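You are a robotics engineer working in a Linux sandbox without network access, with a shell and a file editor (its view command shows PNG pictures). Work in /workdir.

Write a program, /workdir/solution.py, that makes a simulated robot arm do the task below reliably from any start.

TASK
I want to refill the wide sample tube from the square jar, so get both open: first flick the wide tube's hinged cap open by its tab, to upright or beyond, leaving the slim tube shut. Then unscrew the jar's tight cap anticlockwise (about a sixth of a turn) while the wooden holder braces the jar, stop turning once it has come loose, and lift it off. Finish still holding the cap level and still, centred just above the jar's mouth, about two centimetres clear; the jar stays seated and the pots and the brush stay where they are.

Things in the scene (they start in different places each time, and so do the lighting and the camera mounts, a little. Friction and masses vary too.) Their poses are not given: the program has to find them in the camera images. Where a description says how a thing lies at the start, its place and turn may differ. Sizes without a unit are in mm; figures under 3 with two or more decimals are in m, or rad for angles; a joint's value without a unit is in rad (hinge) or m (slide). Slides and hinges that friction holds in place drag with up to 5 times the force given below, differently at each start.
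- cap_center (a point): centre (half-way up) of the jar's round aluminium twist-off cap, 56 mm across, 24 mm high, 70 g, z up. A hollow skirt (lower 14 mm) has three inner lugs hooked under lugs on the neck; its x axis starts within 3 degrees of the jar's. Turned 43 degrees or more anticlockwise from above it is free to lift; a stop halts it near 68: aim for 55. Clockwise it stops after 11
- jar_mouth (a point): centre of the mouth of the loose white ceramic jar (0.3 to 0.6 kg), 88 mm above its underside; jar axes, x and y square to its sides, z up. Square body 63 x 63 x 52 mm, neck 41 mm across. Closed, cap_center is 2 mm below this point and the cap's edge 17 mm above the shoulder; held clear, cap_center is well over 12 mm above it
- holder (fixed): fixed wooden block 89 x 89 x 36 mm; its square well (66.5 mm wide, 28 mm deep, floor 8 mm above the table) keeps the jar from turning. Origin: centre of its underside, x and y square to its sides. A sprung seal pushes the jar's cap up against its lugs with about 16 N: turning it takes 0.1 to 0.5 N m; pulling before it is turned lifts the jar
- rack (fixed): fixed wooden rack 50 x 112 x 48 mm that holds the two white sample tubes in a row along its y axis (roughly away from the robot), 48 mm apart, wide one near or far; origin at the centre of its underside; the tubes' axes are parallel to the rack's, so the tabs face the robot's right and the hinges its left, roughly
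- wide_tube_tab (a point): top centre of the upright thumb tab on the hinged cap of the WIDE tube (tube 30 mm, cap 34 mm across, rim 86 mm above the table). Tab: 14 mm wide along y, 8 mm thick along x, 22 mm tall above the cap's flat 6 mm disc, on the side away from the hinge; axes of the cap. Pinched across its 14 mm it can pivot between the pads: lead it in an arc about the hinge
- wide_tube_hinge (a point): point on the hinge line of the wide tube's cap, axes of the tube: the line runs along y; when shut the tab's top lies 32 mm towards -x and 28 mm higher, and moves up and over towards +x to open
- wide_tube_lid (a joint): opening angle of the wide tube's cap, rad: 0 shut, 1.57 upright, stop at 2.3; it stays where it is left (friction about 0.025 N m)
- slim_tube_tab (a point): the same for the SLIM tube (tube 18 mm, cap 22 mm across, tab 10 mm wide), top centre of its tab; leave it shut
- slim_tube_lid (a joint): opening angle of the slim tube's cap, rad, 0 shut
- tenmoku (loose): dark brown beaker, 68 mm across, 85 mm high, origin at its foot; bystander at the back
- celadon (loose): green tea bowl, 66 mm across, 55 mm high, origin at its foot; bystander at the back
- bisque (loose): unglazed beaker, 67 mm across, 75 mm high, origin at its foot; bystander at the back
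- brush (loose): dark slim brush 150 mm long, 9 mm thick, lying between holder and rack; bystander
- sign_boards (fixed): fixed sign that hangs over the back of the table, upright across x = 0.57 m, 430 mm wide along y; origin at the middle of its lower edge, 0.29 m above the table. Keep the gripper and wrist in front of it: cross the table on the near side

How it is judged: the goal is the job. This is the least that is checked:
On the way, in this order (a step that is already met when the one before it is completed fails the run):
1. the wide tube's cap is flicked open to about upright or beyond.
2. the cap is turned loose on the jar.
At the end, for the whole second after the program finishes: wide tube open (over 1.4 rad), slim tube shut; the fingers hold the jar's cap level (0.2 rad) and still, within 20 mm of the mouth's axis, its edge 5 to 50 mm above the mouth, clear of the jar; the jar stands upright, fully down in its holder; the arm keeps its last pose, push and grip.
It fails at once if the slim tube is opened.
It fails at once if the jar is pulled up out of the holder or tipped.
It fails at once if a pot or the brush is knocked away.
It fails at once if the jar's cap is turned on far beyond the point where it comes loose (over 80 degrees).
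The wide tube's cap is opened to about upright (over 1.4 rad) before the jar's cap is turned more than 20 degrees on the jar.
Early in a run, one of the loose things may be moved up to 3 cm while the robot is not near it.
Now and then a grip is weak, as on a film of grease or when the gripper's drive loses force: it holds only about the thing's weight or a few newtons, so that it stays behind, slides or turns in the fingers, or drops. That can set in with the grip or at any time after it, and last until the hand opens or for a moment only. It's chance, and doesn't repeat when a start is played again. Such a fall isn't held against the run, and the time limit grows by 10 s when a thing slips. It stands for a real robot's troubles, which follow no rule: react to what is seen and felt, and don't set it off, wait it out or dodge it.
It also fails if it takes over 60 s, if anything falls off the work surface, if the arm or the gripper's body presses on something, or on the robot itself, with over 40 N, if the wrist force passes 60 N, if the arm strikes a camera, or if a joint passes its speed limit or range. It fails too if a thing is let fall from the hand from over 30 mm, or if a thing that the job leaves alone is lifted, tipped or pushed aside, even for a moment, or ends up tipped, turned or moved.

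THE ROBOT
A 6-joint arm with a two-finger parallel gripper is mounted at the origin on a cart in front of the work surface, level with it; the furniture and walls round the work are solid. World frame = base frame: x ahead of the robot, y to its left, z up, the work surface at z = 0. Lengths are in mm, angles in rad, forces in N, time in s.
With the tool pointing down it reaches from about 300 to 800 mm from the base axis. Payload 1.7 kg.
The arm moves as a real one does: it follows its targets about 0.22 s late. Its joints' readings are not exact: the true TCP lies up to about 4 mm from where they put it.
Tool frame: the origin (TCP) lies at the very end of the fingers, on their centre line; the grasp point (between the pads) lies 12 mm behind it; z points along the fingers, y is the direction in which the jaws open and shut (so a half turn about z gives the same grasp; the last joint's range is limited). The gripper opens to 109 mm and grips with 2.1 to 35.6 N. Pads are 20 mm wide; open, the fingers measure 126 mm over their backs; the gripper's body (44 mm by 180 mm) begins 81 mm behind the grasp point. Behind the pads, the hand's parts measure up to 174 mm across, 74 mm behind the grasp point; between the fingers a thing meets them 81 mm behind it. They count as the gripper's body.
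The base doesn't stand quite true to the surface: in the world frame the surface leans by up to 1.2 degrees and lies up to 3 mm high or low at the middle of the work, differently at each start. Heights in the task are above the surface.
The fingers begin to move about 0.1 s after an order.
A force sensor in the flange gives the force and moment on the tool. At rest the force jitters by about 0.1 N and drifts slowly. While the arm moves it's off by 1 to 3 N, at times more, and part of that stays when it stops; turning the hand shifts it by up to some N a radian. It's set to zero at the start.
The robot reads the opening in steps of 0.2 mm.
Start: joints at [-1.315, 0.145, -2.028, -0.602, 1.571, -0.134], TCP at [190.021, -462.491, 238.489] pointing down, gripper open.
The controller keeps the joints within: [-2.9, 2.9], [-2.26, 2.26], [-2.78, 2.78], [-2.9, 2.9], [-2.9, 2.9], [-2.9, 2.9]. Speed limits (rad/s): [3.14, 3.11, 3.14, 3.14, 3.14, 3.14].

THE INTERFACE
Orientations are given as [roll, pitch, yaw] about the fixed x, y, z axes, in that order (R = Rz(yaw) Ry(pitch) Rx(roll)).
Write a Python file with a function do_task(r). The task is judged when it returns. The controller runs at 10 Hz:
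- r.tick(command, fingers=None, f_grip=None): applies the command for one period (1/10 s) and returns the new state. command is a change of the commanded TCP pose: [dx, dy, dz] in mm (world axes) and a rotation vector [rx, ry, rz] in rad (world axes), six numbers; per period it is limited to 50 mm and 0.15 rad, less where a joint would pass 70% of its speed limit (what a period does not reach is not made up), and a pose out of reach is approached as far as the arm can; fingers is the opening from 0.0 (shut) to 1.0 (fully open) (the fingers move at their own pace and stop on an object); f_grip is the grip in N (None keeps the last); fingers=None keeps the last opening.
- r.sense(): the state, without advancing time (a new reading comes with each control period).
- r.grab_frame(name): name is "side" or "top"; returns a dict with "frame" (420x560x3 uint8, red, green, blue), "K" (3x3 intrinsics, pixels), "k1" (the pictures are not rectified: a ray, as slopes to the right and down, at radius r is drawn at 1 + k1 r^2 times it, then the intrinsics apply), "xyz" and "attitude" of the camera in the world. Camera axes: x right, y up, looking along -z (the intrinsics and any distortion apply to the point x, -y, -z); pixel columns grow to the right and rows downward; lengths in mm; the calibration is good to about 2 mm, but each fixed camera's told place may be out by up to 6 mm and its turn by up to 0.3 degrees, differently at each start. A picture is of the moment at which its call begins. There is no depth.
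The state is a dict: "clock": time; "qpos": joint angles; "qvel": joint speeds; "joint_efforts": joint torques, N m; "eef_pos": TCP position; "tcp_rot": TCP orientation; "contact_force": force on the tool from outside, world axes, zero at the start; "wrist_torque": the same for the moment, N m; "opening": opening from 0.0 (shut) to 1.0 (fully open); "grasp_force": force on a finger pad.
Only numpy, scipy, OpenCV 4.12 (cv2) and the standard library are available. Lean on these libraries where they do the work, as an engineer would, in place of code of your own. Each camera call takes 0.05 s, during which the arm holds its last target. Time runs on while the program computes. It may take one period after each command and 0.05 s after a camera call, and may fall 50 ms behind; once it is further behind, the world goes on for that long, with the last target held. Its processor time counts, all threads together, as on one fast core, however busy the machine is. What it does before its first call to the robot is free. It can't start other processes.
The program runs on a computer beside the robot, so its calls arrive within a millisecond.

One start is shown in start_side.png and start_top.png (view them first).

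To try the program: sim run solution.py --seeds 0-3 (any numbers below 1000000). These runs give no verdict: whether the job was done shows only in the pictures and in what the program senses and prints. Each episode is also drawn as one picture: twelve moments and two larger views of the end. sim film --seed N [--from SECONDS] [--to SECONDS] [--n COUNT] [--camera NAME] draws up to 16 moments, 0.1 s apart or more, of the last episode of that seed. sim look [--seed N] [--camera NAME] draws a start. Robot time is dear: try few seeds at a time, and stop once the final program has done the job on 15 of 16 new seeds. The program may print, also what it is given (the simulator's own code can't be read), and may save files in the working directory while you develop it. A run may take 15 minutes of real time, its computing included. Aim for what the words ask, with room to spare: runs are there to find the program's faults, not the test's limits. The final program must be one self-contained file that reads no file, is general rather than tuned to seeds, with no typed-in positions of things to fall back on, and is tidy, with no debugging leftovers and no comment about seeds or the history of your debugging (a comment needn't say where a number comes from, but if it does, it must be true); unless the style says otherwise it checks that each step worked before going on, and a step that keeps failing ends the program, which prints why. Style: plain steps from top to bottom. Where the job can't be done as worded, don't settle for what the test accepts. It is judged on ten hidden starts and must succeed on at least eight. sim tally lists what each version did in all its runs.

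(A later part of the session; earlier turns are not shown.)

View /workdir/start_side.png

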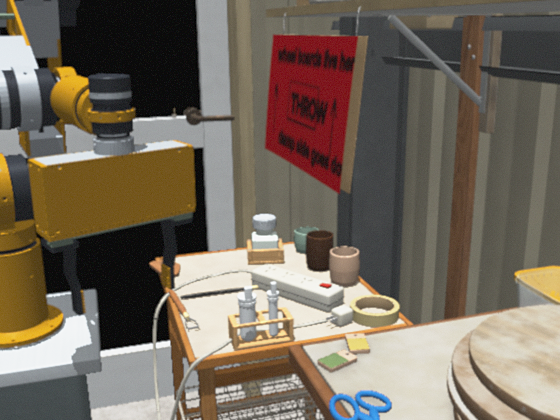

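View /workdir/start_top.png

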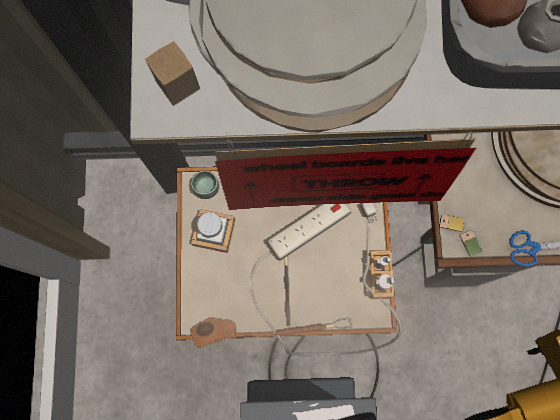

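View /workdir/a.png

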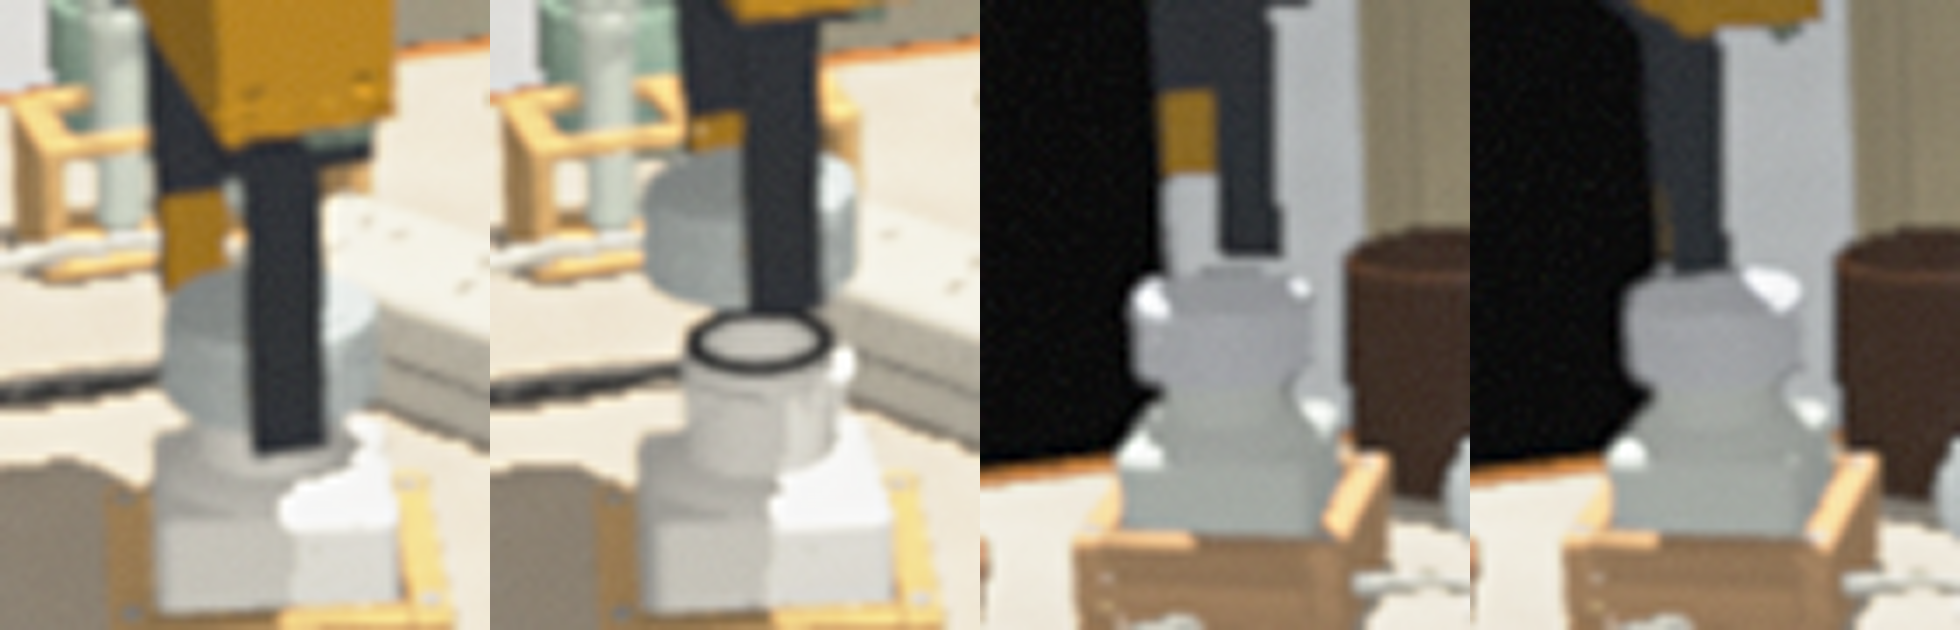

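```bash
cd /workdir; cat > solution.py <<'E'
"""Flick the wide tube's cap open, then unscrew the jar's cap and hold it above the jar.

The top camera places the rack and the jar to about a centimetre; touch does the rest.
Lengths are in mm, angles in rad, forces in N, moments in N m.
"""
import cv2
import numpy as np
from scipy.optimize import least_squares
from scipy.spatial.transform import Rotation

UP = np.array([0.0, 0.0, 1.0])

# Tubes
TUBE_Y = 24.0                       # each tube's distance from the middle of the rack
RIM_Z = 86.0
TAB_X = -13.0                       # middle of the wide tab, from its tube's axis
TAB_THICK, TAB_WIDE = 8.0, 14.0
TAB_BACK, TAB_RISE = 32.0, 28.0     # top of the wide tab, from its hinge
LID_AIM, LID_OPEN = np.radians(108), np.radians(90)

# Jar
CAP_WIDE, CAP_HIGH, CAP_TOP_Z = 56.0, 24.0, 106.0
GRIP_Z = CAP_TOP_Z - 21             # fingertips' height on the cap
CAP_LIFT = 34.0                     # takes the cap's edge from 14 below the mouth to 20 above
YAW_START, YAW_END = np.radians(-65), np.radians(-8)
SEAL_PUSH = 6.0                     # upward push that shows the lugs have let go
STOP_TORQUE = 0.7                   # more than the tightest cap needs: the cap is at its stop
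MARGIN_TURN = np.radians(12)        # from the release, or back from the stop, to about 55 degrees

# Hand and arm
FULL_GAP, FULL_GRIP = 109.0, 35.0
TIP_THICK, TIP_WIDE = 17.5, 20.0    # the block that the shut fingertips make
FORCE_LIMIT = 40.0
LANE_X, LANE_Z = 400.0, 160.0       # where the hand crosses the table
SIGN_X, SIGN_Z = 537.0, 278.0       # the sign's front and lower edge, with a margin


class Failure(Exception):
    """A step could not be completed."""


# ---------------------------------------------------------------- seeing

WOOD, WHITE = 0, 1


class View:
    """The mean of a few pictures from one camera."""

    def __init__(self, shots):
        shot = shots[0]
        self.K, self.k1, self.origin = np.asarray(shot["K"]), shot["k1"], np.asarray(shot["xyz"])
        self.axes = Rotation.from_euler("xyz", shot["attitude"]).as_matrix()
        self.rgb = np.mean([s["frame"] for s in shots], axis=0, dtype=np.float32)
        # Red minus blue tells wood, table and white things apart, in light and shadow alike.
        self.warmth = (self.rgb[..., 0] - self.rgb[..., 2]) / (self.rgb.sum(axis=2) + 30)

    def project(self, points):
        local = (points - self.origin) @ self.axes
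        ray = local[..., :2] * [1, -1] / -local[..., 2:]
        ray *= 1 + self.k1 * (ray ** 2).sum(axis=-1, keepdims=True)
        return ray @ self.K[:2, :2].T + self.K[:2, 2]

    def sample(self, image, grid):
        return cv2.remap(image, self.project(grid).astype(np.float32), None, cv2.INTER_LINEAR)


def look(r, camera):
    return View([r.grab_frame(camera) for _ in range(3)])


def box(xs, ys, zs):
    return np.array([[x, y, z] for x in xs for y in ys for z in zs], float)


def cylinder(radius, zs, y=0.0):
    angles = np.linspace(0, 2 * np.pi, 24, endpoint=False)
    return np.array([[radius * np.cos(a), y + radius * np.sin(a), z] for a in angles for z in zs])


def tube_parts(y, radius, tab_width, lid_angle):
    edge = radius + 2
    hinge = np.array([edge + 2, y, RIM_Z])
    disc = cylinder(edge, (RIM_Z, RIM_Z + 6), y)
    tab = box((-edge, TAB_THICK - edge), (y - tab_width / 2, y + tab_width / 2), (RIM_Z + 6, RIM_Z + TAB_RISE))
    knuckle = box((radius, edge + 5), (y - 5, y + 5), (RIM_Z - 4, RIM_Z + 4))
    swing = Rotation.from_euler("y", lid_angle)
    return [cylinder(radius, (25, RIM_Z), y), knuckle] + [hinge + swing.apply(p - hinge) for p in (disc, tab)]


def rack_model(wide_y, lid_angle=0.0):
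    """A model is a list of convex parts, each (material, corner points), lowest first."""
    tubes = tube_parts(wide_y, 15, TAB_WIDE, lid_angle) + tube_parts(-wide_y, 9, 10, 0.0)
    return [(WOOD, box((-25, 25), (-56, 56), (0, 48)))] + [(WHITE, part) for part in tubes]


def jar_model():
    return [(WOOD, box((-44.5, 44.5), (-44.5, 44.5), (0, 36))),
            (WHITE, box((-31.5, 31.5), (-31.5, 31.5), (36, 60))),
            (WHITE, cylinder(CAP_WIDE / 2, (CAP_TOP_Z - CAP_HIGH, CAP_TOP_Z)))]


def place(points, pose):
    x, y, yaw = pose
    return Rotation.from_euler("z", yaw).apply(points) + [x, y, 0]


def likely_poses(view, model, yaws):
    """The best few rough poses of a model, by template matching on a plan of the table."""
    cell, half = 3.0, 23
    xs, ys = np.arange(280, 660, cell), np.arange(-330, 380, cell)
    plan = view.sample(view.warmth, np.stack(np.broadcast_arrays(xs[:, None], ys, 45.0), axis=-1))
    plan = np.minimum(plan, np.median(plan) + 0.12)
    scores = []
    for yaw in yaws:
        template = np.zeros((2 * half + 1, 2 * half + 1), np.float32)
        for material, points in model:
            cells = np.round(place(points, (0, 0, yaw))[:, 1::-1] / cell + half).astype(np.int32)
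            cv2.fillConvexPoly(template, cv2.convexHull(cells), 1.0 if material == WOOD else -0.6)
        scores.append(cv2.matchTemplate(plan, template, cv2.TM_CCOEFF_NORMED))
    score, turn = np.max(scores, axis=0), np.argmax(scores, axis=0)
    peaks = sorted(np.argwhere(score == cv2.dilate(score, np.ones((9, 9)))), key=lambda p: -score[tuple(p)])
    return [np.array([xs[i + half], ys[j + half], yaws[turn[i, j]]]) for i, j in peaks[:5]]


def fit_pose(view, model, pose):
    """Line a model up with the picture, starting from a rough pose. Returns (misfit, pose)."""
    size, fine, unit = 72, 6, np.array([1.0, 1.0, 0.02])
    corner = np.round(view.project(np.array([pose[0], pose[1], 45.0])) - size / 2)
    patch = cv2.getRectSubPix(view.warmth, (size, size), tuple(corner + (size - 1) / 2))

    def coverage(shift):
        canvas = np.zeros((size * fine, size * fine, 3), np.uint8)
        for material, points in model:
            pixels = (view.project(place(points, pose + shift * unit)) - corner + 0.5) * fine - 0.5
            hull = cv2.convexHull(np.round(pixels * 16).astype(np.int32))
            cv2.fillConvexPoly(canvas, hull, (255, 0, 0) if material == WOOD else (0, 255, 0), shift=4)
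        cover = cv2.resize(canvas, (size, size), interpolation=cv2.INTER_AREA)[..., :2] / np.float32(255)
        return cv2.GaussianBlur(cover, (0, 0), 0.6)

    cover = coverage(np.zeros(3))
    near = cv2.dilate((cover.sum(axis=2) > 0.5).astype(np.uint8), np.ones((9, 9))) > 0
    wood, white = (np.median(patch[cover[..., material] > 0.7]) for material in (WOOD, WHITE))
    table = np.median(patch[near & (cover.sum(axis=2) < 0.1)])
    if wood - white < 0.05:
        return np.inf, pose
    seen = np.clip(patch[near], white, wood)

    def errors(shift):
        return (table + coverage(shift)[near] @ [wood - table, white - table] - seen) / (wood - white)

    def slopes(shift):
        return np.stack([errors(shift + d) - errors(shift - d) for d in 0.5 * np.eye(3)], axis=1)

    fit = least_squares(errors, np.zeros(3), slopes, loss="soft_l1", f_scale=0.15, max_nfev=10, xtol=1e-2, ftol=1e-3)
    return np.sqrt(np.mean(fit.fun ** 2)), pose + fit.x * unit


def find_things(r):
    """Returns the rack's pose (x, y, yaw), the wide tube's y in the rack, and the jar's pose."""
    rack_yaws, jar_yaws = np.radians(np.arange(36, 145, 6)), np.radians(np.arange(-45, 45, 6))
    for _ in range(3):
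        view = look(r, "top")
        racks = [(*fit_pose(view, rack_model(y), pose), y)
                 for y in (TUBE_Y, -TUBE_Y) for pose in likely_poses(view, rack_model(y), rack_yaws)]
        jars = [fit_pose(view, jar_model(), pose) for pose in likely_poses(view, jar_model(), jar_yaws)]
        rack_misfit, rack, wide_y = min(racks, key=lambda fit: fit[0])
        jar_misfit, jar = min(jars, key=lambda fit: fit[0])
        if max(rack_misfit, jar_misfit) < 0.3:
            return rack, wide_y, jar
    raise Failure("the rack or the jar can't be made out in the top picture")


def lid_angle(view, rack, wide_y):
    """The opening angle of the wide tube's cap that best explains the top picture."""
    return min(np.radians(np.arange(0, 131, 10)), key=lambda a: fit_pose(view, rack_model(wide_y, a), rack)[0])


def cap_rise(before, after, centre):
    """How far the jar's cap rose between two side pictures; centre is its middle in the first."""
    across = np.cross(centre - before.origin, UP)
    across /= np.linalg.norm(across)
    rows, reach = 50, 56
    heights, widths = np.arange(rows + reach) - rows / 2, np.arange(-36.0, 37)
    grid = centre + heights[:, None, None] * UP + widths[:, None] * across
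    old, new = before.sample(before.rgb, grid), after.sample(after.rgb, grid)
    # Only light, colourless pixels can be cap; this leaves out the fingers and their pads.
    pale = (old[:rows].min(axis=2) > 75) & (np.ptp(old[:rows], axis=2) < 0.25 * old[:rows].max(axis=2))
    changed = np.minimum(np.linalg.norm(new - old, axis=2), 30)

    def change_explained(rise):
        error = np.linalg.norm(new[rise:rise + rows] - old[:rows], axis=2)
        return np.maximum(changed[rise:rise + rows] - error, 0)[pale].sum()

    return max(range(reach), key=change_explained)


# ---------------------------------------------------------------- moving

def hand(yaw, lean=0.0):
    """Fingers down, jaws along world y at yaw 0; lean tips the wrist back towards the robot."""
    return Rotation.from_euler("xyz", [np.pi, -lean, yaw])


class Arm:
    """Keeps the commanded pose (pos, rot) and the latest readings."""

    def __init__(self, r):
        self.r = r
        self.read(r.sense())
        self.pos, self.rot = self.tip, Rotation.from_euler("xyz", r.sense()["tcp_rot"])

    def read(self, state):
        self.tip, self.yaw = np.array(state["eef_pos"]), state["tcp_rot"][2]
        self.force, self.moment = np.array(state["contact_force"]), np.array(state["wrist_torque"])
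        self.gap, self.pad_force = state["opening"] * FULL_GAP, state["grasp_force"]

    def step(self, pos=None, rot=None, gap=None, grip=None):
        pos = self.pos if pos is None else pos
        rot = self.rot if rot is None else rot
        command = np.r_[pos - self.pos, (rot * self.rot.inv()).as_rotvec()]
        self.read(self.r.tick(command, None if gap is None else gap / FULL_GAP, grip))
        self.pos, self.rot = pos, rot
        if np.linalg.norm(self.force) > FORCE_LIMIT:
            raise Failure(f"the hand is pressing on something at {self.tip.round()}")

    def wait(self, ticks, **fingers):
        for _ in range(ticks):
            self.step(**fingers)

    def move(self, pos, rot=None, settle=3, **fingers):
        """A smooth straight move, slow enough that the controller never cuts a step short."""
        start, start_rot = self.pos, self.rot
        turn = np.zeros(3) if rot is None else (rot * start_rot.inv()).as_rotvec()
        distance = np.linalg.norm(pos - start)
        ticks = int(np.ceil(max(2, 0.7 * np.sqrt(distance), distance / 24, np.linalg.norm(turn) / 0.085)))
        for share in (1 - np.cos(np.linspace(0, np.pi, ticks + 1)[1:])) / 2:
            self.step(start + share * (pos - start), Rotation.from_rotvec(share * turn) * start_rot, **fingers)
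        self.wait(settle)

    def travel(self, pos, rot, gap):
        """Go to a place above the work by way of the lane on the table's near side."""
        if self.pos[0] > LANE_X:
            self.move(np.array([LANE_X, self.pos[1], LANE_Z]), settle=0)
        self.move(np.array([LANE_X, pos[1], LANE_Z]), rot, settle=0, gap=gap)
        self.move(pos)

    def touch(self, direction, reach):
        """Creep along until the shut fingertips meet something; returns where they were then."""
        for _ in range(reach):
            self.step(self.pos + direction)
            if self.pad_force > 1:
                contact = self.tip
                self.step(contact - 4 * direction)
                self.wait(2)
                return contact
        return None


def lean_to_clear_sign(places, yaw):
    """The least lean that keeps the gripper's body and the wrist out of the sign at all these places."""
    outline = np.vstack([box((-22, 22), (-92, 92), -np.arange(95, 186, 10)), cylinder(30, -np.arange(185, 276, 10))])
    for lean in np.radians(np.arange(0, 33, 2)):
        points = np.array(places)[:, None] + hand(yaw, lean).apply(outline)
        if not np.any((points[..., 0] > SIGN_X) & (points[..., 2] > SIGN_Z)):
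            return lean
    raise Failure("the wide tube stands too far under the sign")


# ---------------------------------------------------------------- the tube

def flick_path(tab, to_hinge):
    """Fingertip positions that lead the tab over its hinge by pushing on its outer face.

    The fingertips creep towards the tab's top as they go, so friction helps to open the cap
    rather than jamming it. Past upright it is their trailing edge that rests on the tab.
    """
    hinge = tab + TAB_BACK * to_hinge - TAB_RISE * UP
    path = []
    for angle in np.linspace(0, LID_AIM, 33):
        height, edge = 12 + 16 * angle / (np.pi / 2), TIP_THICK / 2
        if angle > np.pi / 2:
            height, edge = height - TIP_THICK, -edge
        x, _, z = Rotation.from_euler("y", angle).apply([-TAB_BACK - TAB_THICK / 2, 0, height])
        path.append(hinge + (x - edge) * to_hinge + z * UP)
    return path


def feel_tab(arm, tab, to_hinge, outward, lean):
    """Touch the wide tab on three sides; returns its top centre as the arm measures it.

    outward runs along the row, away from the slim tube. No touch acts to open the cap.
    """
    depth, offset, gap = 11.0, 18.0, 86.0

    # Inner face: with the jaws set off to one side, the finger on the hinge's side stalls on it.
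    for shift in (0, 10, -10):
        beside = tab - offset * to_hinge + shift * outward
        arm.move(beside + 18 * UP, settle=1, gap=gap)
        arm.move(beside - depth * UP)
        arm.wait(8, gap=0, grip=4)
        inner_face, found = arm.tip + arm.gap / 2 * to_hinge, arm.gap > TAB_THICK + 2 and arm.pad_force > 1
        arm.wait(2 if found else 7, gap=arm.gap + 12 if found else gap)
        if found:
            break
        arm.move(beside + 18 * UP)
    else:
        raise Failure("the fingers can't find the wide tube's tab")
    tab = tab + shift * outward + ((inner_face - tab) @ to_hinge - TAB_THICK / 2) * to_hinge

    # Side: from the end of the row. A finger that leans over the tab meets its top edge early.
    reach = (TAB_WIDE + TIP_WIDE) / 2 + (depth * np.tan(lean) if outward[0] > 0 else 0)
    arm.move(arm.pos + (reach + 17) * outward, settle=1)
    arm.move(tab + (reach + 17) * outward - depth * UP, settle=4, gap=0, grip=20)
    contact = arm.touch(-outward, 40)
    if contact is None:
        raise Failure("the side of the wide tube's tab is not where it should be")
    tab = tab + ((contact - tab) @ outward - reach) * outward

    # Top.
    arm.move(arm.pos + (depth + 13) * UP, settle=1)
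    arm.move(tab + 13 * UP, settle=2)
    contact = arm.touch(-UP, 30)
    if contact is None:
        raise Failure("the top of the wide tube's tab is not where it should be")
    return np.array([tab[0], tab[1], contact[2]])


def flick(arm, tab, to_hinge):
    """Lead the tab over with the shut fingertips, giving up if it jams, and rise clear."""
    path = flick_path(tab, to_hinge)
    start = path[0] - 4 * to_hinge
    arm.move(start + 24 * UP, settle=2, gap=0, grip=20)
    arm.move(start, settle=1)
    free = arm.force
    arm.move(path[0], settle=0)
    for point in path:
        arm.step(point)
        if np.linalg.norm(arm.force - free) > 20:
            arm.step(arm.tip - 3 * to_hinge + 3 * UP)
            break
    arm.wait(3)
    arm.move(np.array([arm.pos[0], arm.pos[1], tab[2] + 32]), settle=1)


# ---------------------------------------------------------------- the jar

def feel_cap_offset(arm):
    """Close slowly until a finger brushes the cap; returns the jaws' axis and the cap's offset along it."""
    axis, wide_open, free = arm.rot.apply([0, 1, 0]), arm.gap, arm.moment
    for gap in np.arange(wide_open, CAP_WIDE - 8, -1.5):
        arm.step(gap=gap, grip=3)
        if arm.pad_force > 0.1:
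            side = np.sign((arm.moment - free) @ np.cross(axis, UP))
            offset = side * max(arm.gap - CAP_WIDE, 0) / 2
            arm.wait(2, gap=wide_open)
            return axis, offset
    raise Failure("the jar's cap is not between the fingers")


def centre_on_cap(arm):
    """Feel for the cap in two directions; returns the hand's position on the cap's axis."""
    axes, distances = [], []
    for yaw in (YAW_END, YAW_START):
        arm.move(arm.pos, hand(yaw), settle=4, gap=CAP_WIDE + 24)
        axis, offset = feel_cap_offset(arm)
        axes.append(axis[:2])
        distances.append(arm.pos @ axis + offset)
    return np.array([*np.linalg.solve(axes, distances), arm.pos[2]])


def holding(arm):
    return abs(arm.gap - CAP_WIDE) < 3 and arm.pad_force > 0.7 * FULL_GRIP


def grip_cap(arm, centre, yaw):
    """Take a fresh, full grip on the cap; returns the force and moment read just before it."""
    for _ in range(3):
        while arm.gap < CAP_WIDE + 14:
            arm.step(gap=CAP_WIDE + 24)
        arm.move(centre, hand(yaw))
        arm.wait(3, gap=CAP_WIDE + 6)
        free = arm.force, arm.moment
        arm.wait(2, gap=0, grip=5)
        arm.wait(3, grip=FULL_GRIP)
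        if holding(arm):
            return free
    raise Failure("the fingers can't get a firm grip on the jar's cap")


def turn_to(arm, yaw):
    """Turn the gripped cap gently to a given yaw of the hand."""
    start = arm.rot.as_euler("xyz")[2]
    for angle in np.linspace(start, yaw, int(abs(yaw - start) / np.radians(2)) + 2)[1:]:
        arm.step(rot=hand(angle))
    arm.wait(3)


def unscrew(arm, centre, first_try):
    """Grip and turn the cap; returns whether it was felt to come loose.

    When the lugs let go, the seal pushes the hand up. If that moment was lost in a slipping
    grip, a later try finds the cap's stop instead and backs off from it.
    """
    free_force, free_moment = grip_cap(arm, centre, YAW_START)
    for yaw in np.arange(YAW_START, YAW_END + np.radians(8), np.radians(2)):
        arm.step(rot=hand(yaw))
        if not holding(arm):
            return False
        far_enough = not first_try or arm.yaw - YAW_START > np.radians(35)
        if far_enough and free_moment[2] - arm.moment[2] > STOP_TORQUE:
            stop = arm.yaw
            arm.step(rot=hand(stop))
            turn_to(arm, stop - MARGIN_TURN - np.radians(6))    # the jar's play in its well turns too
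            return True
        if far_enough and arm.force[2] - free_force[2] > SEAL_PUSH:
            turn_to(arm, arm.yaw + MARGIN_TURN)
            return holding(arm) and arm.force[2] - free_force[2] > SEAL_PUSH / 2
    return False


def lift_cap(r, arm, centre, seated):
    """Lift the loose cap; returns whether it came along. If not, it is left lying on the jar."""
    middle = np.array([centre[0], centre[1], CAP_TOP_Z - CAP_HIGH / 2])
    for _ in range(8):
        arm.step(arm.pos + 1.2 * UP)
    arm.move(centre + CAP_LIFT * UP, settle=8)
    rise = cap_rise(seated, look(r, "side"), middle)
    print(f"the jar's cap rose {rise} mm")
    if holding(arm) and rise > CAP_LIFT - 6:
        if rise > CAP_LIFT + 4:
            arm.move(arm.pos - (rise - CAP_LIFT) * UP, settle=6)
        arm.wait(1)
        if holding(arm):
            return True
    if arm.gap > CAP_WIDE - 3:
        free = arm.force
        while arm.pos[2] > centre[2] and arm.force[2] - free[2] < 3:
            arm.step(arm.pos - 2 * UP)
        arm.step(arm.tip)
    return False


# ---------------------------------------------------------------- the job

def open_both(r):
    arm = Arm(r)

    # 1. Find the rack and the jar.
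    rack, wide_y, jar = find_things(r)
    tab_seen = place([TAB_X, wide_y, RIM_Z + TAB_RISE], rack)
    to_hinge = place([1, 0, 0], (0, 0, rack[2]))
    outward = np.sign(wide_y) * np.cross(UP, to_hinge)

    # 2. Feel where the wide tab really is, with the hand's narrow side towards the sign.
    yaw = rack[2] - np.pi / 2
    places = [tab_seen + 40 * outward + 5 * UP, tab_seen - 25 * to_hinge + 35 * UP,
              tab_seen + 60 * to_hinge + 35 * UP]
    lean = lean_to_clear_sign(places, yaw)
    arm.travel(tab_seen - 18 * to_hinge + 18 * UP, hand(yaw, lean), gap=86)
    tab = feel_tab(arm, tab_seen, to_hinge, outward, lean)
    camera_error = (tab - tab_seen) * [1, 1, 0]
    print(f"tab felt at {tab.round(1)}, {(tab - tab_seen).round(1)} from where it was seen")

    # 3. Flick the cap open, and check it from above once the hand is over the jar.
    centre = np.array([jar[0], jar[1], GRIP_Z]) + camera_error
    for _ in range(3):
        flick(arm, tab, to_hinge)
        arm.travel(centre + 45 * UP, hand(YAW_END), gap=CAP_WIDE + 34)
        angle = lid_angle(look(r, "top"), rack, wide_y)
        print(f"the wide tube's cap stands at {np.degrees(angle):.0f} degrees")
        if angle >= LID_OPEN:
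            break
        arm.travel(tab - 17 * to_hinge + 32 * UP, hand(yaw, lean), gap=0)
    else:
        raise Failure("the wide tube's cap won't open")

    # 4. Centre the hand on the jar's cap.
    arm.move(centre, settle=0)
    centre = centre_on_cap(arm)

    # 5. Turn the cap until it comes loose.
    for attempt in range(4):
        if unscrew(arm, centre, first_try=attempt == 0):
            break
        print("the grip slipped before the cap was felt to be loose; gripping again")
    else:
        raise Failure("the jar's cap won't come loose")
    print(f"the jar's cap is loose; the hand's last turn was {np.degrees(arm.yaw - YAW_START):.0f} degrees")

    # 6. Lift it clear and hold it there.
    seated = look(r, "side")
    for _ in range(4):
        if holding(arm) and lift_cap(r, arm, centre, seated):
            return
        print("the cap slipped in the fingers; gripping again")
        grip_cap(arm, centre, YAW_END)
    raise Failure("the jar's cap keeps slipping out of the fingers")


def do_task(r):
    try:
        open_both(r)
        print("done: the wide tube is open and the jar's cap is held above the jar")
    except Failure as why:
        print(f"stopped: {why}")
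E
cat > wrap.txt <<'E'

import pickle as _pk
_do=do_task
class _R:
    def __init__(s,r): s.r=r; s.log=[]; s.fr=[]
    def sense(s): return s.r.sense()
    def grab_frame(s,n):
        f=s.r.grab_frame(n); s.fr.append((n,len(s.log),f)); return f
    def tick(s,c,f=None,g=None):
        import sys
        st=s.r.tick(c,f,g); names=[]; fr=sys._getframe(1)
        while fr and fr.f_code.co_name!="open_both": names.append(fr.f_code.co_name); fr=fr.f_back
        s.log.append((st,names[::-1],np.array(c),f,g)); return st
def do_task(r):
    w=_R(r)
    try: _do(w)
    finally:
        n="data/run_%d.pkl"%int(w.fr[0][2]["xyz"][0]*1000); _pk.dump((w.log,w.fr),open(n,"wb")); print(n)
E
cat > dev.sh <<'E'
cat solution.py wrap.txt $2 > dev.py; sim run dev.py --seeds $1 | tee g.log
grep -E "^seed.*:|data/run" g.log | grep -v drawn | paste - - | awk '{gsub(":","",$2); print "mv "$NF" data/r"$2".pkl"}' | sh
E
cat > show.py <<'E'
import pickle,sys,numpy as np
np.set_printoptions(precision=2,suppress=True,linewidth=200)
log,fr=pickle.load(open(f"data/r{sys.argv[1]}.pkl","rb")); last=None
for s,n,c,f,g in log:
    if len(sys.argv)==2:
        if n[:2]!=last: print("%.1f"%s["clock"],n); last=n[:2]
    elif set(n)&set(sys.argv[2:]): print("%.1f"%s["clock"],n[-2][:6],s["eef_pos"],"%.1f"%np.degrees(s["tcp_rot"][2]),s["contact_force"],s["wrist_torque"],"%.1f %.2f"%(s["opening"]*109,s["grasp_force"]))
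E
sh dev.sh 1-3; python3 show.py 2
```

```text
seed 1: ran (35.86 s, 0.36 s of it while the program computed)
  peaks (forces smoothed over 0.04 s; joint_speed as a share of its limit): {'wrist_N': 15.07, 'joint_speed': 0.39}
  printed:
    tab felt at [518.  140.4 114.5], [ 5.7 -8.7  0.5] from where it was seen
    the wide tube's cap stands at 100 degrees
    the jar's cap is loose; the hand's last turn was 55 degrees
    the jar's cap rose 34 mm
    done: the wide tube is open and the jar's cap is held above the jar
    data/run_305556.pkl
seed 2: ran (35.31 s, 0.41 s of it while the program computed)
  peaks (forces smoothed over 0.04 s; joint_speed as a share of its limit): {'wrist_N': 13.21, 'joint_speed': 0.39}
  printed:
    tab felt at [ 504.9 -127.6  111.2], [-5.6 -4.4 -2.8] from where it was seen
    the wide tube's cap stands at 110 degrees
    the jar's cap is loose; the hand's last turn was 47 degrees
    the jar's cap rose 33 mm
    done: the wide tube is open and the jar's cap is held above the jar
    data/run_262342.pkl
seed 3: ran (36.84 s, 0.34 s of it while the program computed)
  peaks (forces smoothed over 0.04 s; joint_speed as a share of its limit): {'wrist_N': 15.68, 'joint_speed': 0.39}
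  printed:
    tab felt at [496.5 192.7 111.1], [ 2.5  4.3 -2.9] from where it was seen
    the wide tube's cap stands at 110 degrees
    the jar's cap is loose; the hand's last turn was 55 degrees
    the jar's cap rose 34 mm
    done: the wide tube is open and the jar's cap is held above the jar
    data/run_253415.pkl
seed 1 drawn, picture: /workdir/pics/film_44_1.png
seed 2 drawn, picture: /workdir/pics/film_44_2.png
seed 3 drawn, picture: /workdir/pics/film_44_3.png
3 run
0.5 ['travel', 'move', 'step']
3.3 ['feel_tab', 'move', 'step']
4.3 ['feel_tab', 'wait', 'step']
5.3 ['feel_tab', 'move', 'step']
6.6 ['feel_tab', 'touch', 'step']
9.4 ['feel_tab', 'move', 'step']
10.5 ['feel_tab', 'touch', 'step']
12.7 ['flick', 'move', 'step']
13.9 ['flick', 'step']
17.2 ['flick', 'wait', 'step']
17.5 ['flick', 'move', 'step']
18.0 ['travel', 'move', 'step']
21.2 ['move', 'step']
21.7 ['centre_on_cap', 'move', 'step']
22.3 ['centre_on_cap', 'feel_cap_offset', 'step']
24.1 ['centre_on_cap', 'move', 'step']
25.7 ['centre_on_cap', 'feel_cap_offset', 'step']
27.5 ['unscrew', 'grip_cap', 'step']
28.9 ['unscrew', 'step']
31.0 ['unscrew', 'turn_to', 'step']
31.9 ['lift_cap', 'step']
32.7 ['lift_cap', 'move', 'step']
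34.0 ['lift_cap', 'wait', 'step']
```

```bash
cd /workdir; python3 show.py 2 unscrew lift_cap;  python3 show.py 3 unscrew | tail -36; python3 show.py 1 flick
```

View /workdir/pics/film_44_2.png

```text
27.5 grip_c [431.12 236.82  85.53] -65.0 [-0.8  -1.01  0.04] [0.02 0.   0.01] 78.0 0.00
27.6 move [431.14 236.81  85.54] -65.0 [-0.36 -1.24  0.21] [0.01 0.   0.02] 79.7 0.00
27.7 move [431.16 236.92  85.51] -65.0 [-0.11 -0.95 -0.03] [ 0.   -0.    0.02] 79.9 0.00
27.8 wait [431.79 237.59  85.98] -65.0 [-0.   -1.   -0.02] [0.01 0.   0.  ] 79.9 0.00
27.9 wait [432.2  238.07  86.31] -65.0 [-0.37 -0.75  0.68] [ 0.02 -0.01  0.  ] 79.9 0.00
28.0 wait [432.36 238.25  86.43] -65.0 [ 0.14 -0.47 -0.1 ] [0.   0.01 0.  ] 79.9 0.00
28.1 wait [432.41 238.31  86.48] -65.0 [-0.03 -0.47  0.04] [ 0. -0.  0.] 79.9 0.00
28.2 wait [432.44 238.3   86.48] -65.0 [ 0.11 -0.56 -0.08] [0.01 0.01 0.01] 70.2 0.00
28.3 wait [432.46 238.3   86.47] -65.0 [-0.18 -0.5  -0.05] [ 0.01  0.01 -0.  ] 63.1 0.00
28.4 wait [432.48 238.32  86.49] -65.0 [ 0.09 -0.36  0.01] [0.01 0.   0.01] 62.1 0.00
28.5 wait [432.47 238.32  86.47] -65.0 [ 0.15 -0.71 -2.06] [ 0.02 -0.04  0.01] 56.2 4.99
28.6 wait [432.5  238.34  86.49] -65.0 [ 0.44 -0.56 -2.04] [ 0.01 -0.02  0.01] 55.8 34.99
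28.7 wait [432.51 238.33  86.5 ] -65.0 [ 0.3  -1.04 -1.89] [ 0.01 -0.01 -0.01] 55.8 34.98
28.8 wait [432.51 238.31  86.47] -65.0 [ 0.39 -0.86 -1.06] [-0.03  0.05  0.02] 55.8 34.99
28.9 unscre [432.51 238.35  86.42] -65.0 [-1.47 -1.2   4.15] [-0.15  0.35  0.  ] 55.8 34.99
29.0 unscre [432.53 238.33  86.41] -65.0 [-1.81 -1.51  5.5 ] [-0.19  0.45 -0.  ] 55.8 35.00
29.1 unscre [432.63 238.38  86.43] -64.4 [-0.16 -1.58  3.79] [-0.09  0.17 -0.04] 55.8 34.99
29.2 unscre [432.73 238.42  86.4 ] -62.9 [-1.29 -1.24  5.66] [ 0.03  0.16 -0.14] 55.8 35.00
29.3 unscre [432.68 238.59  86.39] -61.2 [-0.9   2.12  4.77] [ 0.4   0.13 -0.18] 55.8 35.00
29.4 unscre [432.67 238.6   86.4 ] -59.3 [-1.21  0.91  5.49] [ 0.29  0.15 -0.18] 55.8 35.00
29.5 unscre [432.67 238.59  86.4 ] -57.3 [-0.86  1.36  5.66] [ 0.28  0.09 -0.19] 55.8 35.00
29.6 unscre [432.7  238.54  86.4 ] -55.3 [-0.74  0.04  5.7 ] [ 0.05  0.09 -0.2 ] 55.8 35.00
29.7 unscre [432.69 238.55  86.41] -53.3 [-1.3   0.1   5.81] [ 0.1   0.07 -0.18] 55.8 35.00
29.8 unscre [432.69 238.57  86.41] -51.3 [-0.86  0.39  5.78] [ 0.14  0.05 -0.19] 55.8 35.00
29.9 unscre [432.71 238.54  86.42] -49.3 [-0.92 -0.22  4.93] [ 0.01 -0.02 -0.19] 55.8 35.00
30.0 unscre [432.72 238.53  86.42] -47.3 [-0.92  0.03  5.69] [ 0.03 -0.04 -0.18] 55.8 35.00
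30.1 unscre [432.73 238.53  86.43] -45.3 [-0.12 -0.3   5.61] [-0.02 -0.04 -0.19] 55.8 35.01
30.2 unscre [432.73 238.54  86.43] -43.3 [-0.69  0.4   5.99] [-0.01 -0.05 -0.18] 55.8 35.01
30.3 unscre [432.72 238.53  86.42] -41.3 [-0.56 -0.83  6.25] [-0.01 -0.06 -0.19] 55.8 35.01
30.4 unscre [432.73 238.54  86.42] -39.3 [-0.68  0.34  6.46] [ 0.01 -0.07 -0.18] 55.8 35.01
30.5 unscre [432.74 238.55  86.45] -37.3 [-0.78 -0.17  6.04] [ 0.03 -0.08 -0.17] 55.8 35.01
30.6 unscre [432.74 238.53  86.45] -35.3 [-0.71  0.15  7.02] [ 0.02 -0.08 -0.17] 55.8 35.01
30.7 unscre [432.75 238.54  86.46] -33.3 [-1.16 -0.31  7.11] [ 0.02 -0.08 -0.16] 55.8 35.01
30.8 unscre [432.75 238.54  86.45] -31.3 [ 0.31 -0.16  7.68] [ 0.   -0.08 -0.15] 55.8 35.01
30.9 unscre [432.78 238.54  86.47] -29.3 [-0.28 -0.74  9.05] [-0.02 -0.03 -0.15] 55.8 35.01
31.0 turn_t [432.79 238.55  86.51] -27.3 [-1.44 -0.36 10.13] [-0.02  0.07 -0.15] 55.8 35.01
31.1 turn_t [432.78 238.58  86.51] -25.4 [-1.57 -0.47 10.83] [-0.01  0.18 -0.15] 55.8 35.01
31.2 turn_t [432.8  238.59  86.54] -23.4 [-2.03 -0.27 12.2 ] [ 0.01  0.26 -0.14] 55.8 35.01
31.3 turn_t [432.8  238.6   86.54] -21.5 [-1.85  0.28 13.16] [ 0.02  0.3  -0.14] 55.8 35.02
31.4 wait [432.81 238.61  86.55] -19.6 [-2.06  1.28 13.1 ] [ 0.05  0.27 -0.14] 55.8 35.02
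31.5 wait [432.83 238.62  86.58] -18.5 [-1.8   0.73 12.4 ] [ 0.07  0.26 -0.14] 55.8 35.02
31.6 wait [432.83 238.61  86.56] -17.9 [-2.12  0.9  12.1 ] [ 0.08  0.25 -0.13] 55.8 35.02
31.9 lift_c [432.83 238.6   86.54] -17.5 [-2.05  1.28 12.86] [ 0.04  0.26 -0.14] 55.8 35.02
32.0 lift_c [432.81 238.61  86.54] -17.4 [-2.15  1.36 12.54] [ 0.06  0.25 -0.12] 55.8 35.02
32.1 lift_c [432.87 238.62  86.57] -17.4 [-4.02  0.83 12.59] [-0.07  0.57 -0.12] 55.8 35.02
32.2 lift_c [432.84 238.62  87.  ] -17.4 [-2.06  1.03 10.37] [ 0.01  0.27 -0.11] 55.8 35.01
32.3 lift_c [432.67 238.52  87.71] -17.4 [1.73 2.26 2.18] [ 0.19 -0.37 -0.01] 55.8 34.99
32.4 lift_c [431.72 238.16  87.89] -17.4 [ 0.79  1.26 -0.18] [ 0.02 -0.07  0.  ] 55.8 34.99
32.5 lift_c [431.32 238.02  89.22] -17.4 [-0.83  1.11 -0.87] [ 0.   -0.   -0.03] 55.8 34.99
32.6 lift_c [431.45 238.05  91.33] -17.3 [-0.58  0.54 -1.02] [ 0.01 -0.   -0.02] 55.8 34.99
32.7 move [431.37 238.01  93.07] -17.3 [ 0.43  0.67 -1.36] [ 0.01 -0.    0.01] 55.8 34.99
32.8 move [431.46 238.05  95.33] -17.3 [-0.42  0.86 -1.11] [-0.   -0.01 -0.01] 55.8 34.99
32.9 move [431.49 238.16  99.89] -17.3 [ 0.01  1.59 -1.26] [-0.    0.   -0.02] 55.8 34.99
33.0 move [432.   238.34 107.49] -17.3 [-1.13  1.08 -1.62] [ 0.01 -0.01 -0.02] 55.8 34.99
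33.1 wait [432.71 238.62 114.95] -17.3 [ 0.08  0.39 -0.39] [-0.02 -0.01 -0.01] 55.8 34.99
33.2 wait [432.8  238.73 118.79] -17.3 [-0.59  0.38 -1.22] [ 0.02 -0.01 -0.  ] 55.8 34.99
33.3 wait [432.3  238.53 119.33] -17.3 [-0.38  0.4  -0.86] [ 0.01  0.   -0.  ] 55.8 34.99
33.4 wait [431.98 238.41 119.15] -17.3 [-0.15  0.87 -1.19] [-0.01 -0.   -0.01] 55.8 34.99
33.5 wait [431.93 238.4  119.21] -17.3 [-0.23  0.91 -1.18] [ 0.01 -0.   -0.01] 55.8 34.99
33.6 wait [431.99 238.43 119.41] -17.3 [-0.14  1.03 -1.2 ] [-0.   -0.02 -0.  ] 55.8 34.99
33.7 wait [432.04 238.44 119.59] -17.3 [ 0.01  0.71 -0.87] [ 0.    0.01 -0.01] 55.8 34.99
33.8 wait [432.08 238.45 119.7 ] -17.3 [-0.34  0.35 -0.68] [-0.01 -0.   -0.  ] 55.8 34.99
34.0 wait [432.1  238.48 119.79] -17.3 [ 0.01  0.72 -0.97] [ 0.01  0.   -0.01] 55.8 34.99
29.6 wait [466.87 -99.3   85.72] -65.0 [-0.42  0.39 -0.11] [-0.04  0.24  0.01] 56.3 4.99
29.7 wait [466.85 -99.34  85.72] -65.0 [-0.9   0.57  1.09] [0.05 0.29 0.02] 55.6 34.98
29.8 wait [466.85 -99.32  85.72] -65.0 [-1.07  0.59  1.16] [0.05 0.29 0.02] 55.6 34.98
29.9 wait [466.86 -99.33  85.72] -65.0 [-1.02  0.72  1.2 ] [0.06 0.27 0.01] 55.6 34.98
30.0 unscre [466.86 -99.32  85.73] -65.0 [-0.84  0.49  1.13] [0.05 0.28 0.02] 55.6 34.98
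30.1 unscre [466.87 -99.33  85.72] -64.9 [-0.13  0.16  0.71] [ 0.02  0.11 -0.03] 55.6 34.98
30.2 unscre [466.87 -99.31  85.73] -64.1 [ 0.25 -0.04  0.11] [ 0.01  0.02 -0.04] 55.6 34.98
30.3 unscre [466.8  -99.48  85.73] -62.8 [-2.49 -1.87  0.68] [-0.29  0.54 -0.16] 55.6 34.98
30.4 unscre [466.76 -99.6   85.71] -61.1 [-1.99 -2.08  1.04] [-0.32  0.47 -0.17] 55.6 34.98
30.5 unscre [466.74 -99.64  85.69] -59.2 [-2.32 -2.47  0.1 ] [-0.33  0.46 -0.18] 55.6 34.98
30.6 unscre [466.75 -99.66  85.71] -57.2 [-2.57 -1.55  0.97] [-0.35  0.47 -0.16] 55.6 34.98
30.7 unscre [466.78 -99.65  85.72] -55.2 [-0.97 -0.95  0.51] [-0.25  0.22 -0.18] 55.6 34.98
30.8 unscre [466.81 -99.59  85.74] -53.2 [-0.41 -0.08  0.21] [-0.02  0.05 -0.19] 55.6 34.97
30.9 unscre [466.8  -99.56  85.71] -51.2 [0.01 0.29 0.24] [ 0.04 -0.01 -0.18] 55.6 34.97
31.0 unscre [466.82 -99.57  85.73] -49.2 [ 0.23  0.41 -0.36] [ 0.05 -0.   -0.19] 55.6 34.97
31.1 unscre [466.83 -99.55  85.72] -47.2 [ 0.17  0.49 -0.19] [ 0.06 -0.   -0.18] 55.6 34.97
31.2 unscre [466.83 -99.57  85.74] -45.2 [-0.48  0.85 -0.23] [ 0.06  0.   -0.19] 55.6 34.97
31.3 unscre [466.84 -99.58  85.74] -43.2 [-0.19  1.14  0.22] [ 0.06  0.01 -0.17] 55.6 34.97
31.4 unscre [466.82 -99.59  85.74] -41.2 [0.46 0.68 0.49] [ 0.04 -0.   -0.17] 55.6 34.97
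31.5 unscre [466.83 -99.57  85.75] -39.2 [-0.24  1.13  0.49] [ 0.03  0.01 -0.17] 55.6 34.97
31.6 unscre [466.85 -99.58  85.76] -37.2 [-0.36  0.15  0.97] [ 0.01  0.03 -0.18] 55.6 34.97
31.7 unscre [466.85 -99.59  85.76] -35.2 [0.22 0.85 1.54] [ 0.    0.02 -0.16] 55.6 34.97
31.8 unscre [466.85 -99.61  85.77] -33.2 [-0.53  0.73  1.41] [-0.02  0.04 -0.16] 55.6 34.97
31.9 unscre [466.87 -99.61  85.79] -31.2 [0.05 0.58 1.5 ] [-0.03  0.04 -0.15] 55.6 34.97
32.0 unscre [466.89 -99.6   85.82] -29.2 [-1.05  0.58  3.15] [-0.03  0.04 -0.14] 55.6 34.97
32.1 unscre [466.89 -99.63  85.82] -27.2 [-0.53 -0.21  4.28] [-0.06  0.05 -0.15] 55.6 34.97
32.2 unscre [466.94 -99.63  85.87] -25.2 [-1.44  0.36  4.01] [-0.03  0.19 -0.14] 55.6 34.97
32.3 unscre [467.02 -99.65  85.96] -23.2 [-2.41  0.05  4.8 ] [-0.08  0.28 -0.14] 55.6 34.98
32.4 unscre [467.15 -99.7   86.07] -21.2 [-3.3   0.99  7.53] [-0.    0.38 -0.13] 55.6 34.98
32.5 turn_t [467.38 -99.79  86.45] -19.2 [-4.48  1.12  9.18] [ 0.08  0.63 -0.08] 55.6 34.99
32.6 turn_t [467.51 -99.81  86.71] -17.2 [-2.9   0.61  8.86] [-0.02  0.44 -0.08] 55.6 34.99
32.7 turn_t [467.57 -99.84  86.77] -15.2 [-2.73  0.34  8.79] [-0.08  0.35 -0.07] 55.6 34.99
32.8 turn_t [467.59 -99.83  86.77] -13.3 [-2.68  0.76  8.36] [-0.05  0.31 -0.07] 55.6 34.99
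32.9 wait [467.61 -99.77  86.79] -11.4 [-2.72  0.13  8.59] [-0.03  0.35 -0.08] 55.6 34.99
33.0 wait [467.61 -99.72  86.78] -10.2 [-2.74  1.37  8.44] [ 0.02  0.4  -0.07] 55.6 34.99
33.1 wait [467.62 -99.73  86.78] -9.6 [-3.38  1.21  9.22] [ 0.04  0.4  -0.07] 55.6 34.99
12.4 move [518.36 139.52 116.72] 1.5 [0.67 4.54 1.59] [-0.01  0.12  0.08] 0.5 0.00
12.5 move [518.64 139.09 118.55] 1.6 [0.52 5.27 1.34] [0.02 0.13 0.09] 0.5 0.00
12.6 move [520.44 135.01 121.54] 1.6 [0.8  5.55 0.47] [0.01 0.15 0.11] 0.5 0.00
12.7 wait [521.81 129.33 124.41] 1.5 [0.42 4.29 1.36] [-0.01  0.12  0.07] 0.5 0.00
12.8 wait [521.06 125.46 124.97] 1.4 [1.1  5.04 0.95] [-0.02  0.15  0.09] 0.5 0.00
12.9 move [520.4  123.99 124.73] 1.4 [1.43 4.92 0.97] [-0.01  0.13  0.09] 0.5 0.00
13.0 move [519.83 123.52 124.08] 1.4 [0.78 4.84 2.14] [-0.    0.11  0.08] 0.5 0.00
13.1 move [520.16 123.47 121.35] 1.5 [1.14 4.93 2.07] [0.   0.12 0.08] 0.5 0.00
13.2 move [519.94 123.36 113.59] 1.5 [1.78 4.89 1.19] [-0.01  0.13  0.09] 0.5 0.00
13.3 wait [519.08 123.16 105.25] 1.5 [1.72 5.11 0.47] [-0.    0.13  0.08] 0.5 0.00
13.4 move [518.85 123.08 101.11] 1.5 [1.26 4.58 0.83] [-0.01  0.12  0.08] 0.5 0.00
13.5 move [519.14 123.12 100.42] 1.5 [1.26 5.18 1.36] [-0.    0.12  0.09] 0.5 0.00
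13.6 flick [519.22 123.48 100.4 ] 1.4 [1.37 4.8  1.15] [-0.01  0.13  0.08] 0.5 0.00
13.7 flick [518.83 124.94 100.2 ] 1.4 [0.73 5.15 0.32] [0.01 0.13 0.09] 0.5 0.00
13.8 flick [518.51 126.19 100.23] 1.4 [ 1.5   4.93 -0.04] [-0.    0.15  0.09] 0.5 0.00
13.9 flick [518.24 127.38 100.94] 1.4 [ 0.6   4.81 -0.33] [0.01 0.16 0.08] 0.5 0.00
14.0 flick [518.27 128.26 103.35] 1.4 [ 0.62  2.44 -1.44] [-0.36  0.28  0.01] 0.5 0.82
14.1 flick [518.75 129.62 106.92] 1.4 [ 0.32  2.97 -0.76] [-0.37  0.29  0.01] 0.5 0.83
14.2 flick [519.15 131.19 110.19] 1.4 [ 0.8   2.93 -0.22] [-0.37  0.26  0.01] 0.5 0.81
14.3 flick [519.32 132.85 112.91] 1.4 [ 0.24  2.67 -0.5 ] [-0.38  0.22 -0.  ] 0.5 0.80
14.4 flick [519.36 134.6  115.29] 1.4 [ 1.11  2.59 -1.17] [-0.38  0.21 -0.01] 0.5 0.79
14.5 flick [519.34 136.53 117.52] 1.5 [ 0.35  2.91 -0.72] [-0.39  0.18  0.  ] 0.5 0.78
14.6 flick [519.3  138.58 119.56] 1.5 [ 1.05  2.97 -0.33] [-0.39  0.17  0.  ] 0.5 0.77
14.7 flick [519.24 140.76 121.46] 1.5 [1.06 2.16 0.19] [-0.4   0.16 -0.01] 0.5 0.76
14.8 flick [519.17 143.08 123.2 ] 1.5 [1.13 2.34 0.52] [-0.41  0.16  0.  ] 0.5 0.76
14.9 flick [519.09 145.54 124.78] 1.5 [0.09 2.47 0.67] [-0.4   0.16 -0.  ] 0.5 0.75
15.0 flick [519.02 148.11 126.22] 1.5 [1.   1.19 0.25] [-0.41  0.17 -0.02] 0.5 0.74
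15.1 flick [518.95 150.75 127.45] 1.5 [0.23 1.58 1.43] [-0.41  0.15 -0.02] 0.5 0.73
15.2 flick [518.89 153.52 128.53] 1.5 [ 0.69  2.44 -0.27] [-0.39  0.18 -0.  ] 0.5 0.72
15.3 flick [518.81 156.35 129.4 ] 1.5 [0.99 1.97 0.21] [-0.39  0.17 -0.01] 0.5 0.72
15.4 flick [518.73 159.26 130.08] 1.5 [1.16 1.87 1.52] [-0.39  0.16 -0.01] 0.5 0.71
15.5 flick [518.67 162.24 130.58] 1.5 [0.36 2.65 0.77] [-0.37  0.17 -0.01] 0.5 0.70
15.6 flick [518.56 165.22 130.85] 1.5 [-0.    2.16  0.64] [-0.36  0.17 -0.01] 0.5 0.70
15.7 flick [518.55 168.28 131.27] 1.5 [0.05 2.49 1.02] [-0.35  0.19 -0.  ] 0.5 0.69
15.8 flick [518.69 171.53 131.95] 1.5 [0.34 4.31 0.56] [-0.08  0.15  0.05] 0.5 0.19
15.9 flick [518.86 174.84 132.74] 1.5 [0.41 5.   0.8 ] [-0.01  0.14  0.09] 0.5 0.00
16.0 flick [518.86 177.81 132.39] 1.5 [0.14 4.03 1.62] [-0.01  0.13  0.07] 0.5 0.00
16.1 flick [518.64 180.37 130.69] 1.5 [1.09 2.18 3.85] [-0.32 -0.02 -0.  ] 0.5 1.68
16.2 flick [518.92 183.69 129.8 ] 1.4 [-3.67  4.38 11.44] [-0.01  0.47  0.07] 0.5 5.01
16.3 flick [518.84 187.11 128.86] 1.5 [-3.4   6.12 13.77] [0.26 0.49 0.15] 0.5 6.15
16.4 flick [518.74 190.44 127.76] 1.5 [-3.29  6.37 15.53] [0.56 0.42 0.19] 0.5 6.85
16.5 flick [518.63 193.4  126.65] 1.5 [-3.19  8.03 13.49] [0.63 0.33 0.23] 0.5 6.22
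16.6 flick [518.48 196.07 125.44] 1.5 [-1.92  8.   12.67] [0.62 0.14 0.22] 0.5 5.47
16.7 flick [518.37 198.52 124.17] 1.5 [-0.99  7.67 10.95] [ 0.59 -0.04  0.22] 0.5 4.71
16.8 flick [518.27 200.91 122.81] 1.5 [0.2  7.21 8.99] [ 0.54 -0.2   0.21] 0.5 4.04
16.9 wait [518.18 203.22 121.31] 1.5 [1.66 7.17 8.25] [ 0.52 -0.35  0.21] 0.5 3.52
17.0 wait [518.08 204.79 120.15] 1.5 [2.05 6.73 8.15] [ 0.51 -0.46  0.21] 0.5 3.23
17.1 wait [518.01 205.43 119.6 ] 1.5 [2.17 7.46 7.79] [ 0.49 -0.46  0.2 ] 0.5 3.06
17.2 move [518.01 205.63 119.5 ] 1.5 [2.08 7.35 6.99] [ 0.42 -0.44  0.21] 0.5 2.75
17.3 move [518.04 205.63 119.68] 1.5 [1.95 6.6  4.1 ] [ 0.31 -0.26  0.17] 0.5 1.52
17.4 move [516.36 204.85 121.2 ] 1.5 [ 0.8   4.41 -0.34] [-0.    0.14  0.09] 0.5 0.00
17.5 move [516.22 204.82 130.25] 1.5 [0.79 4.69 0.37] [-0.    0.16  0.08] 0.5 0.00
17.6 wait [517.53 205.19 141.2 ] 1.5 [0.14 5.09 0.76] [-0.01  0.13  0.1 ] 0.5 0.00
```

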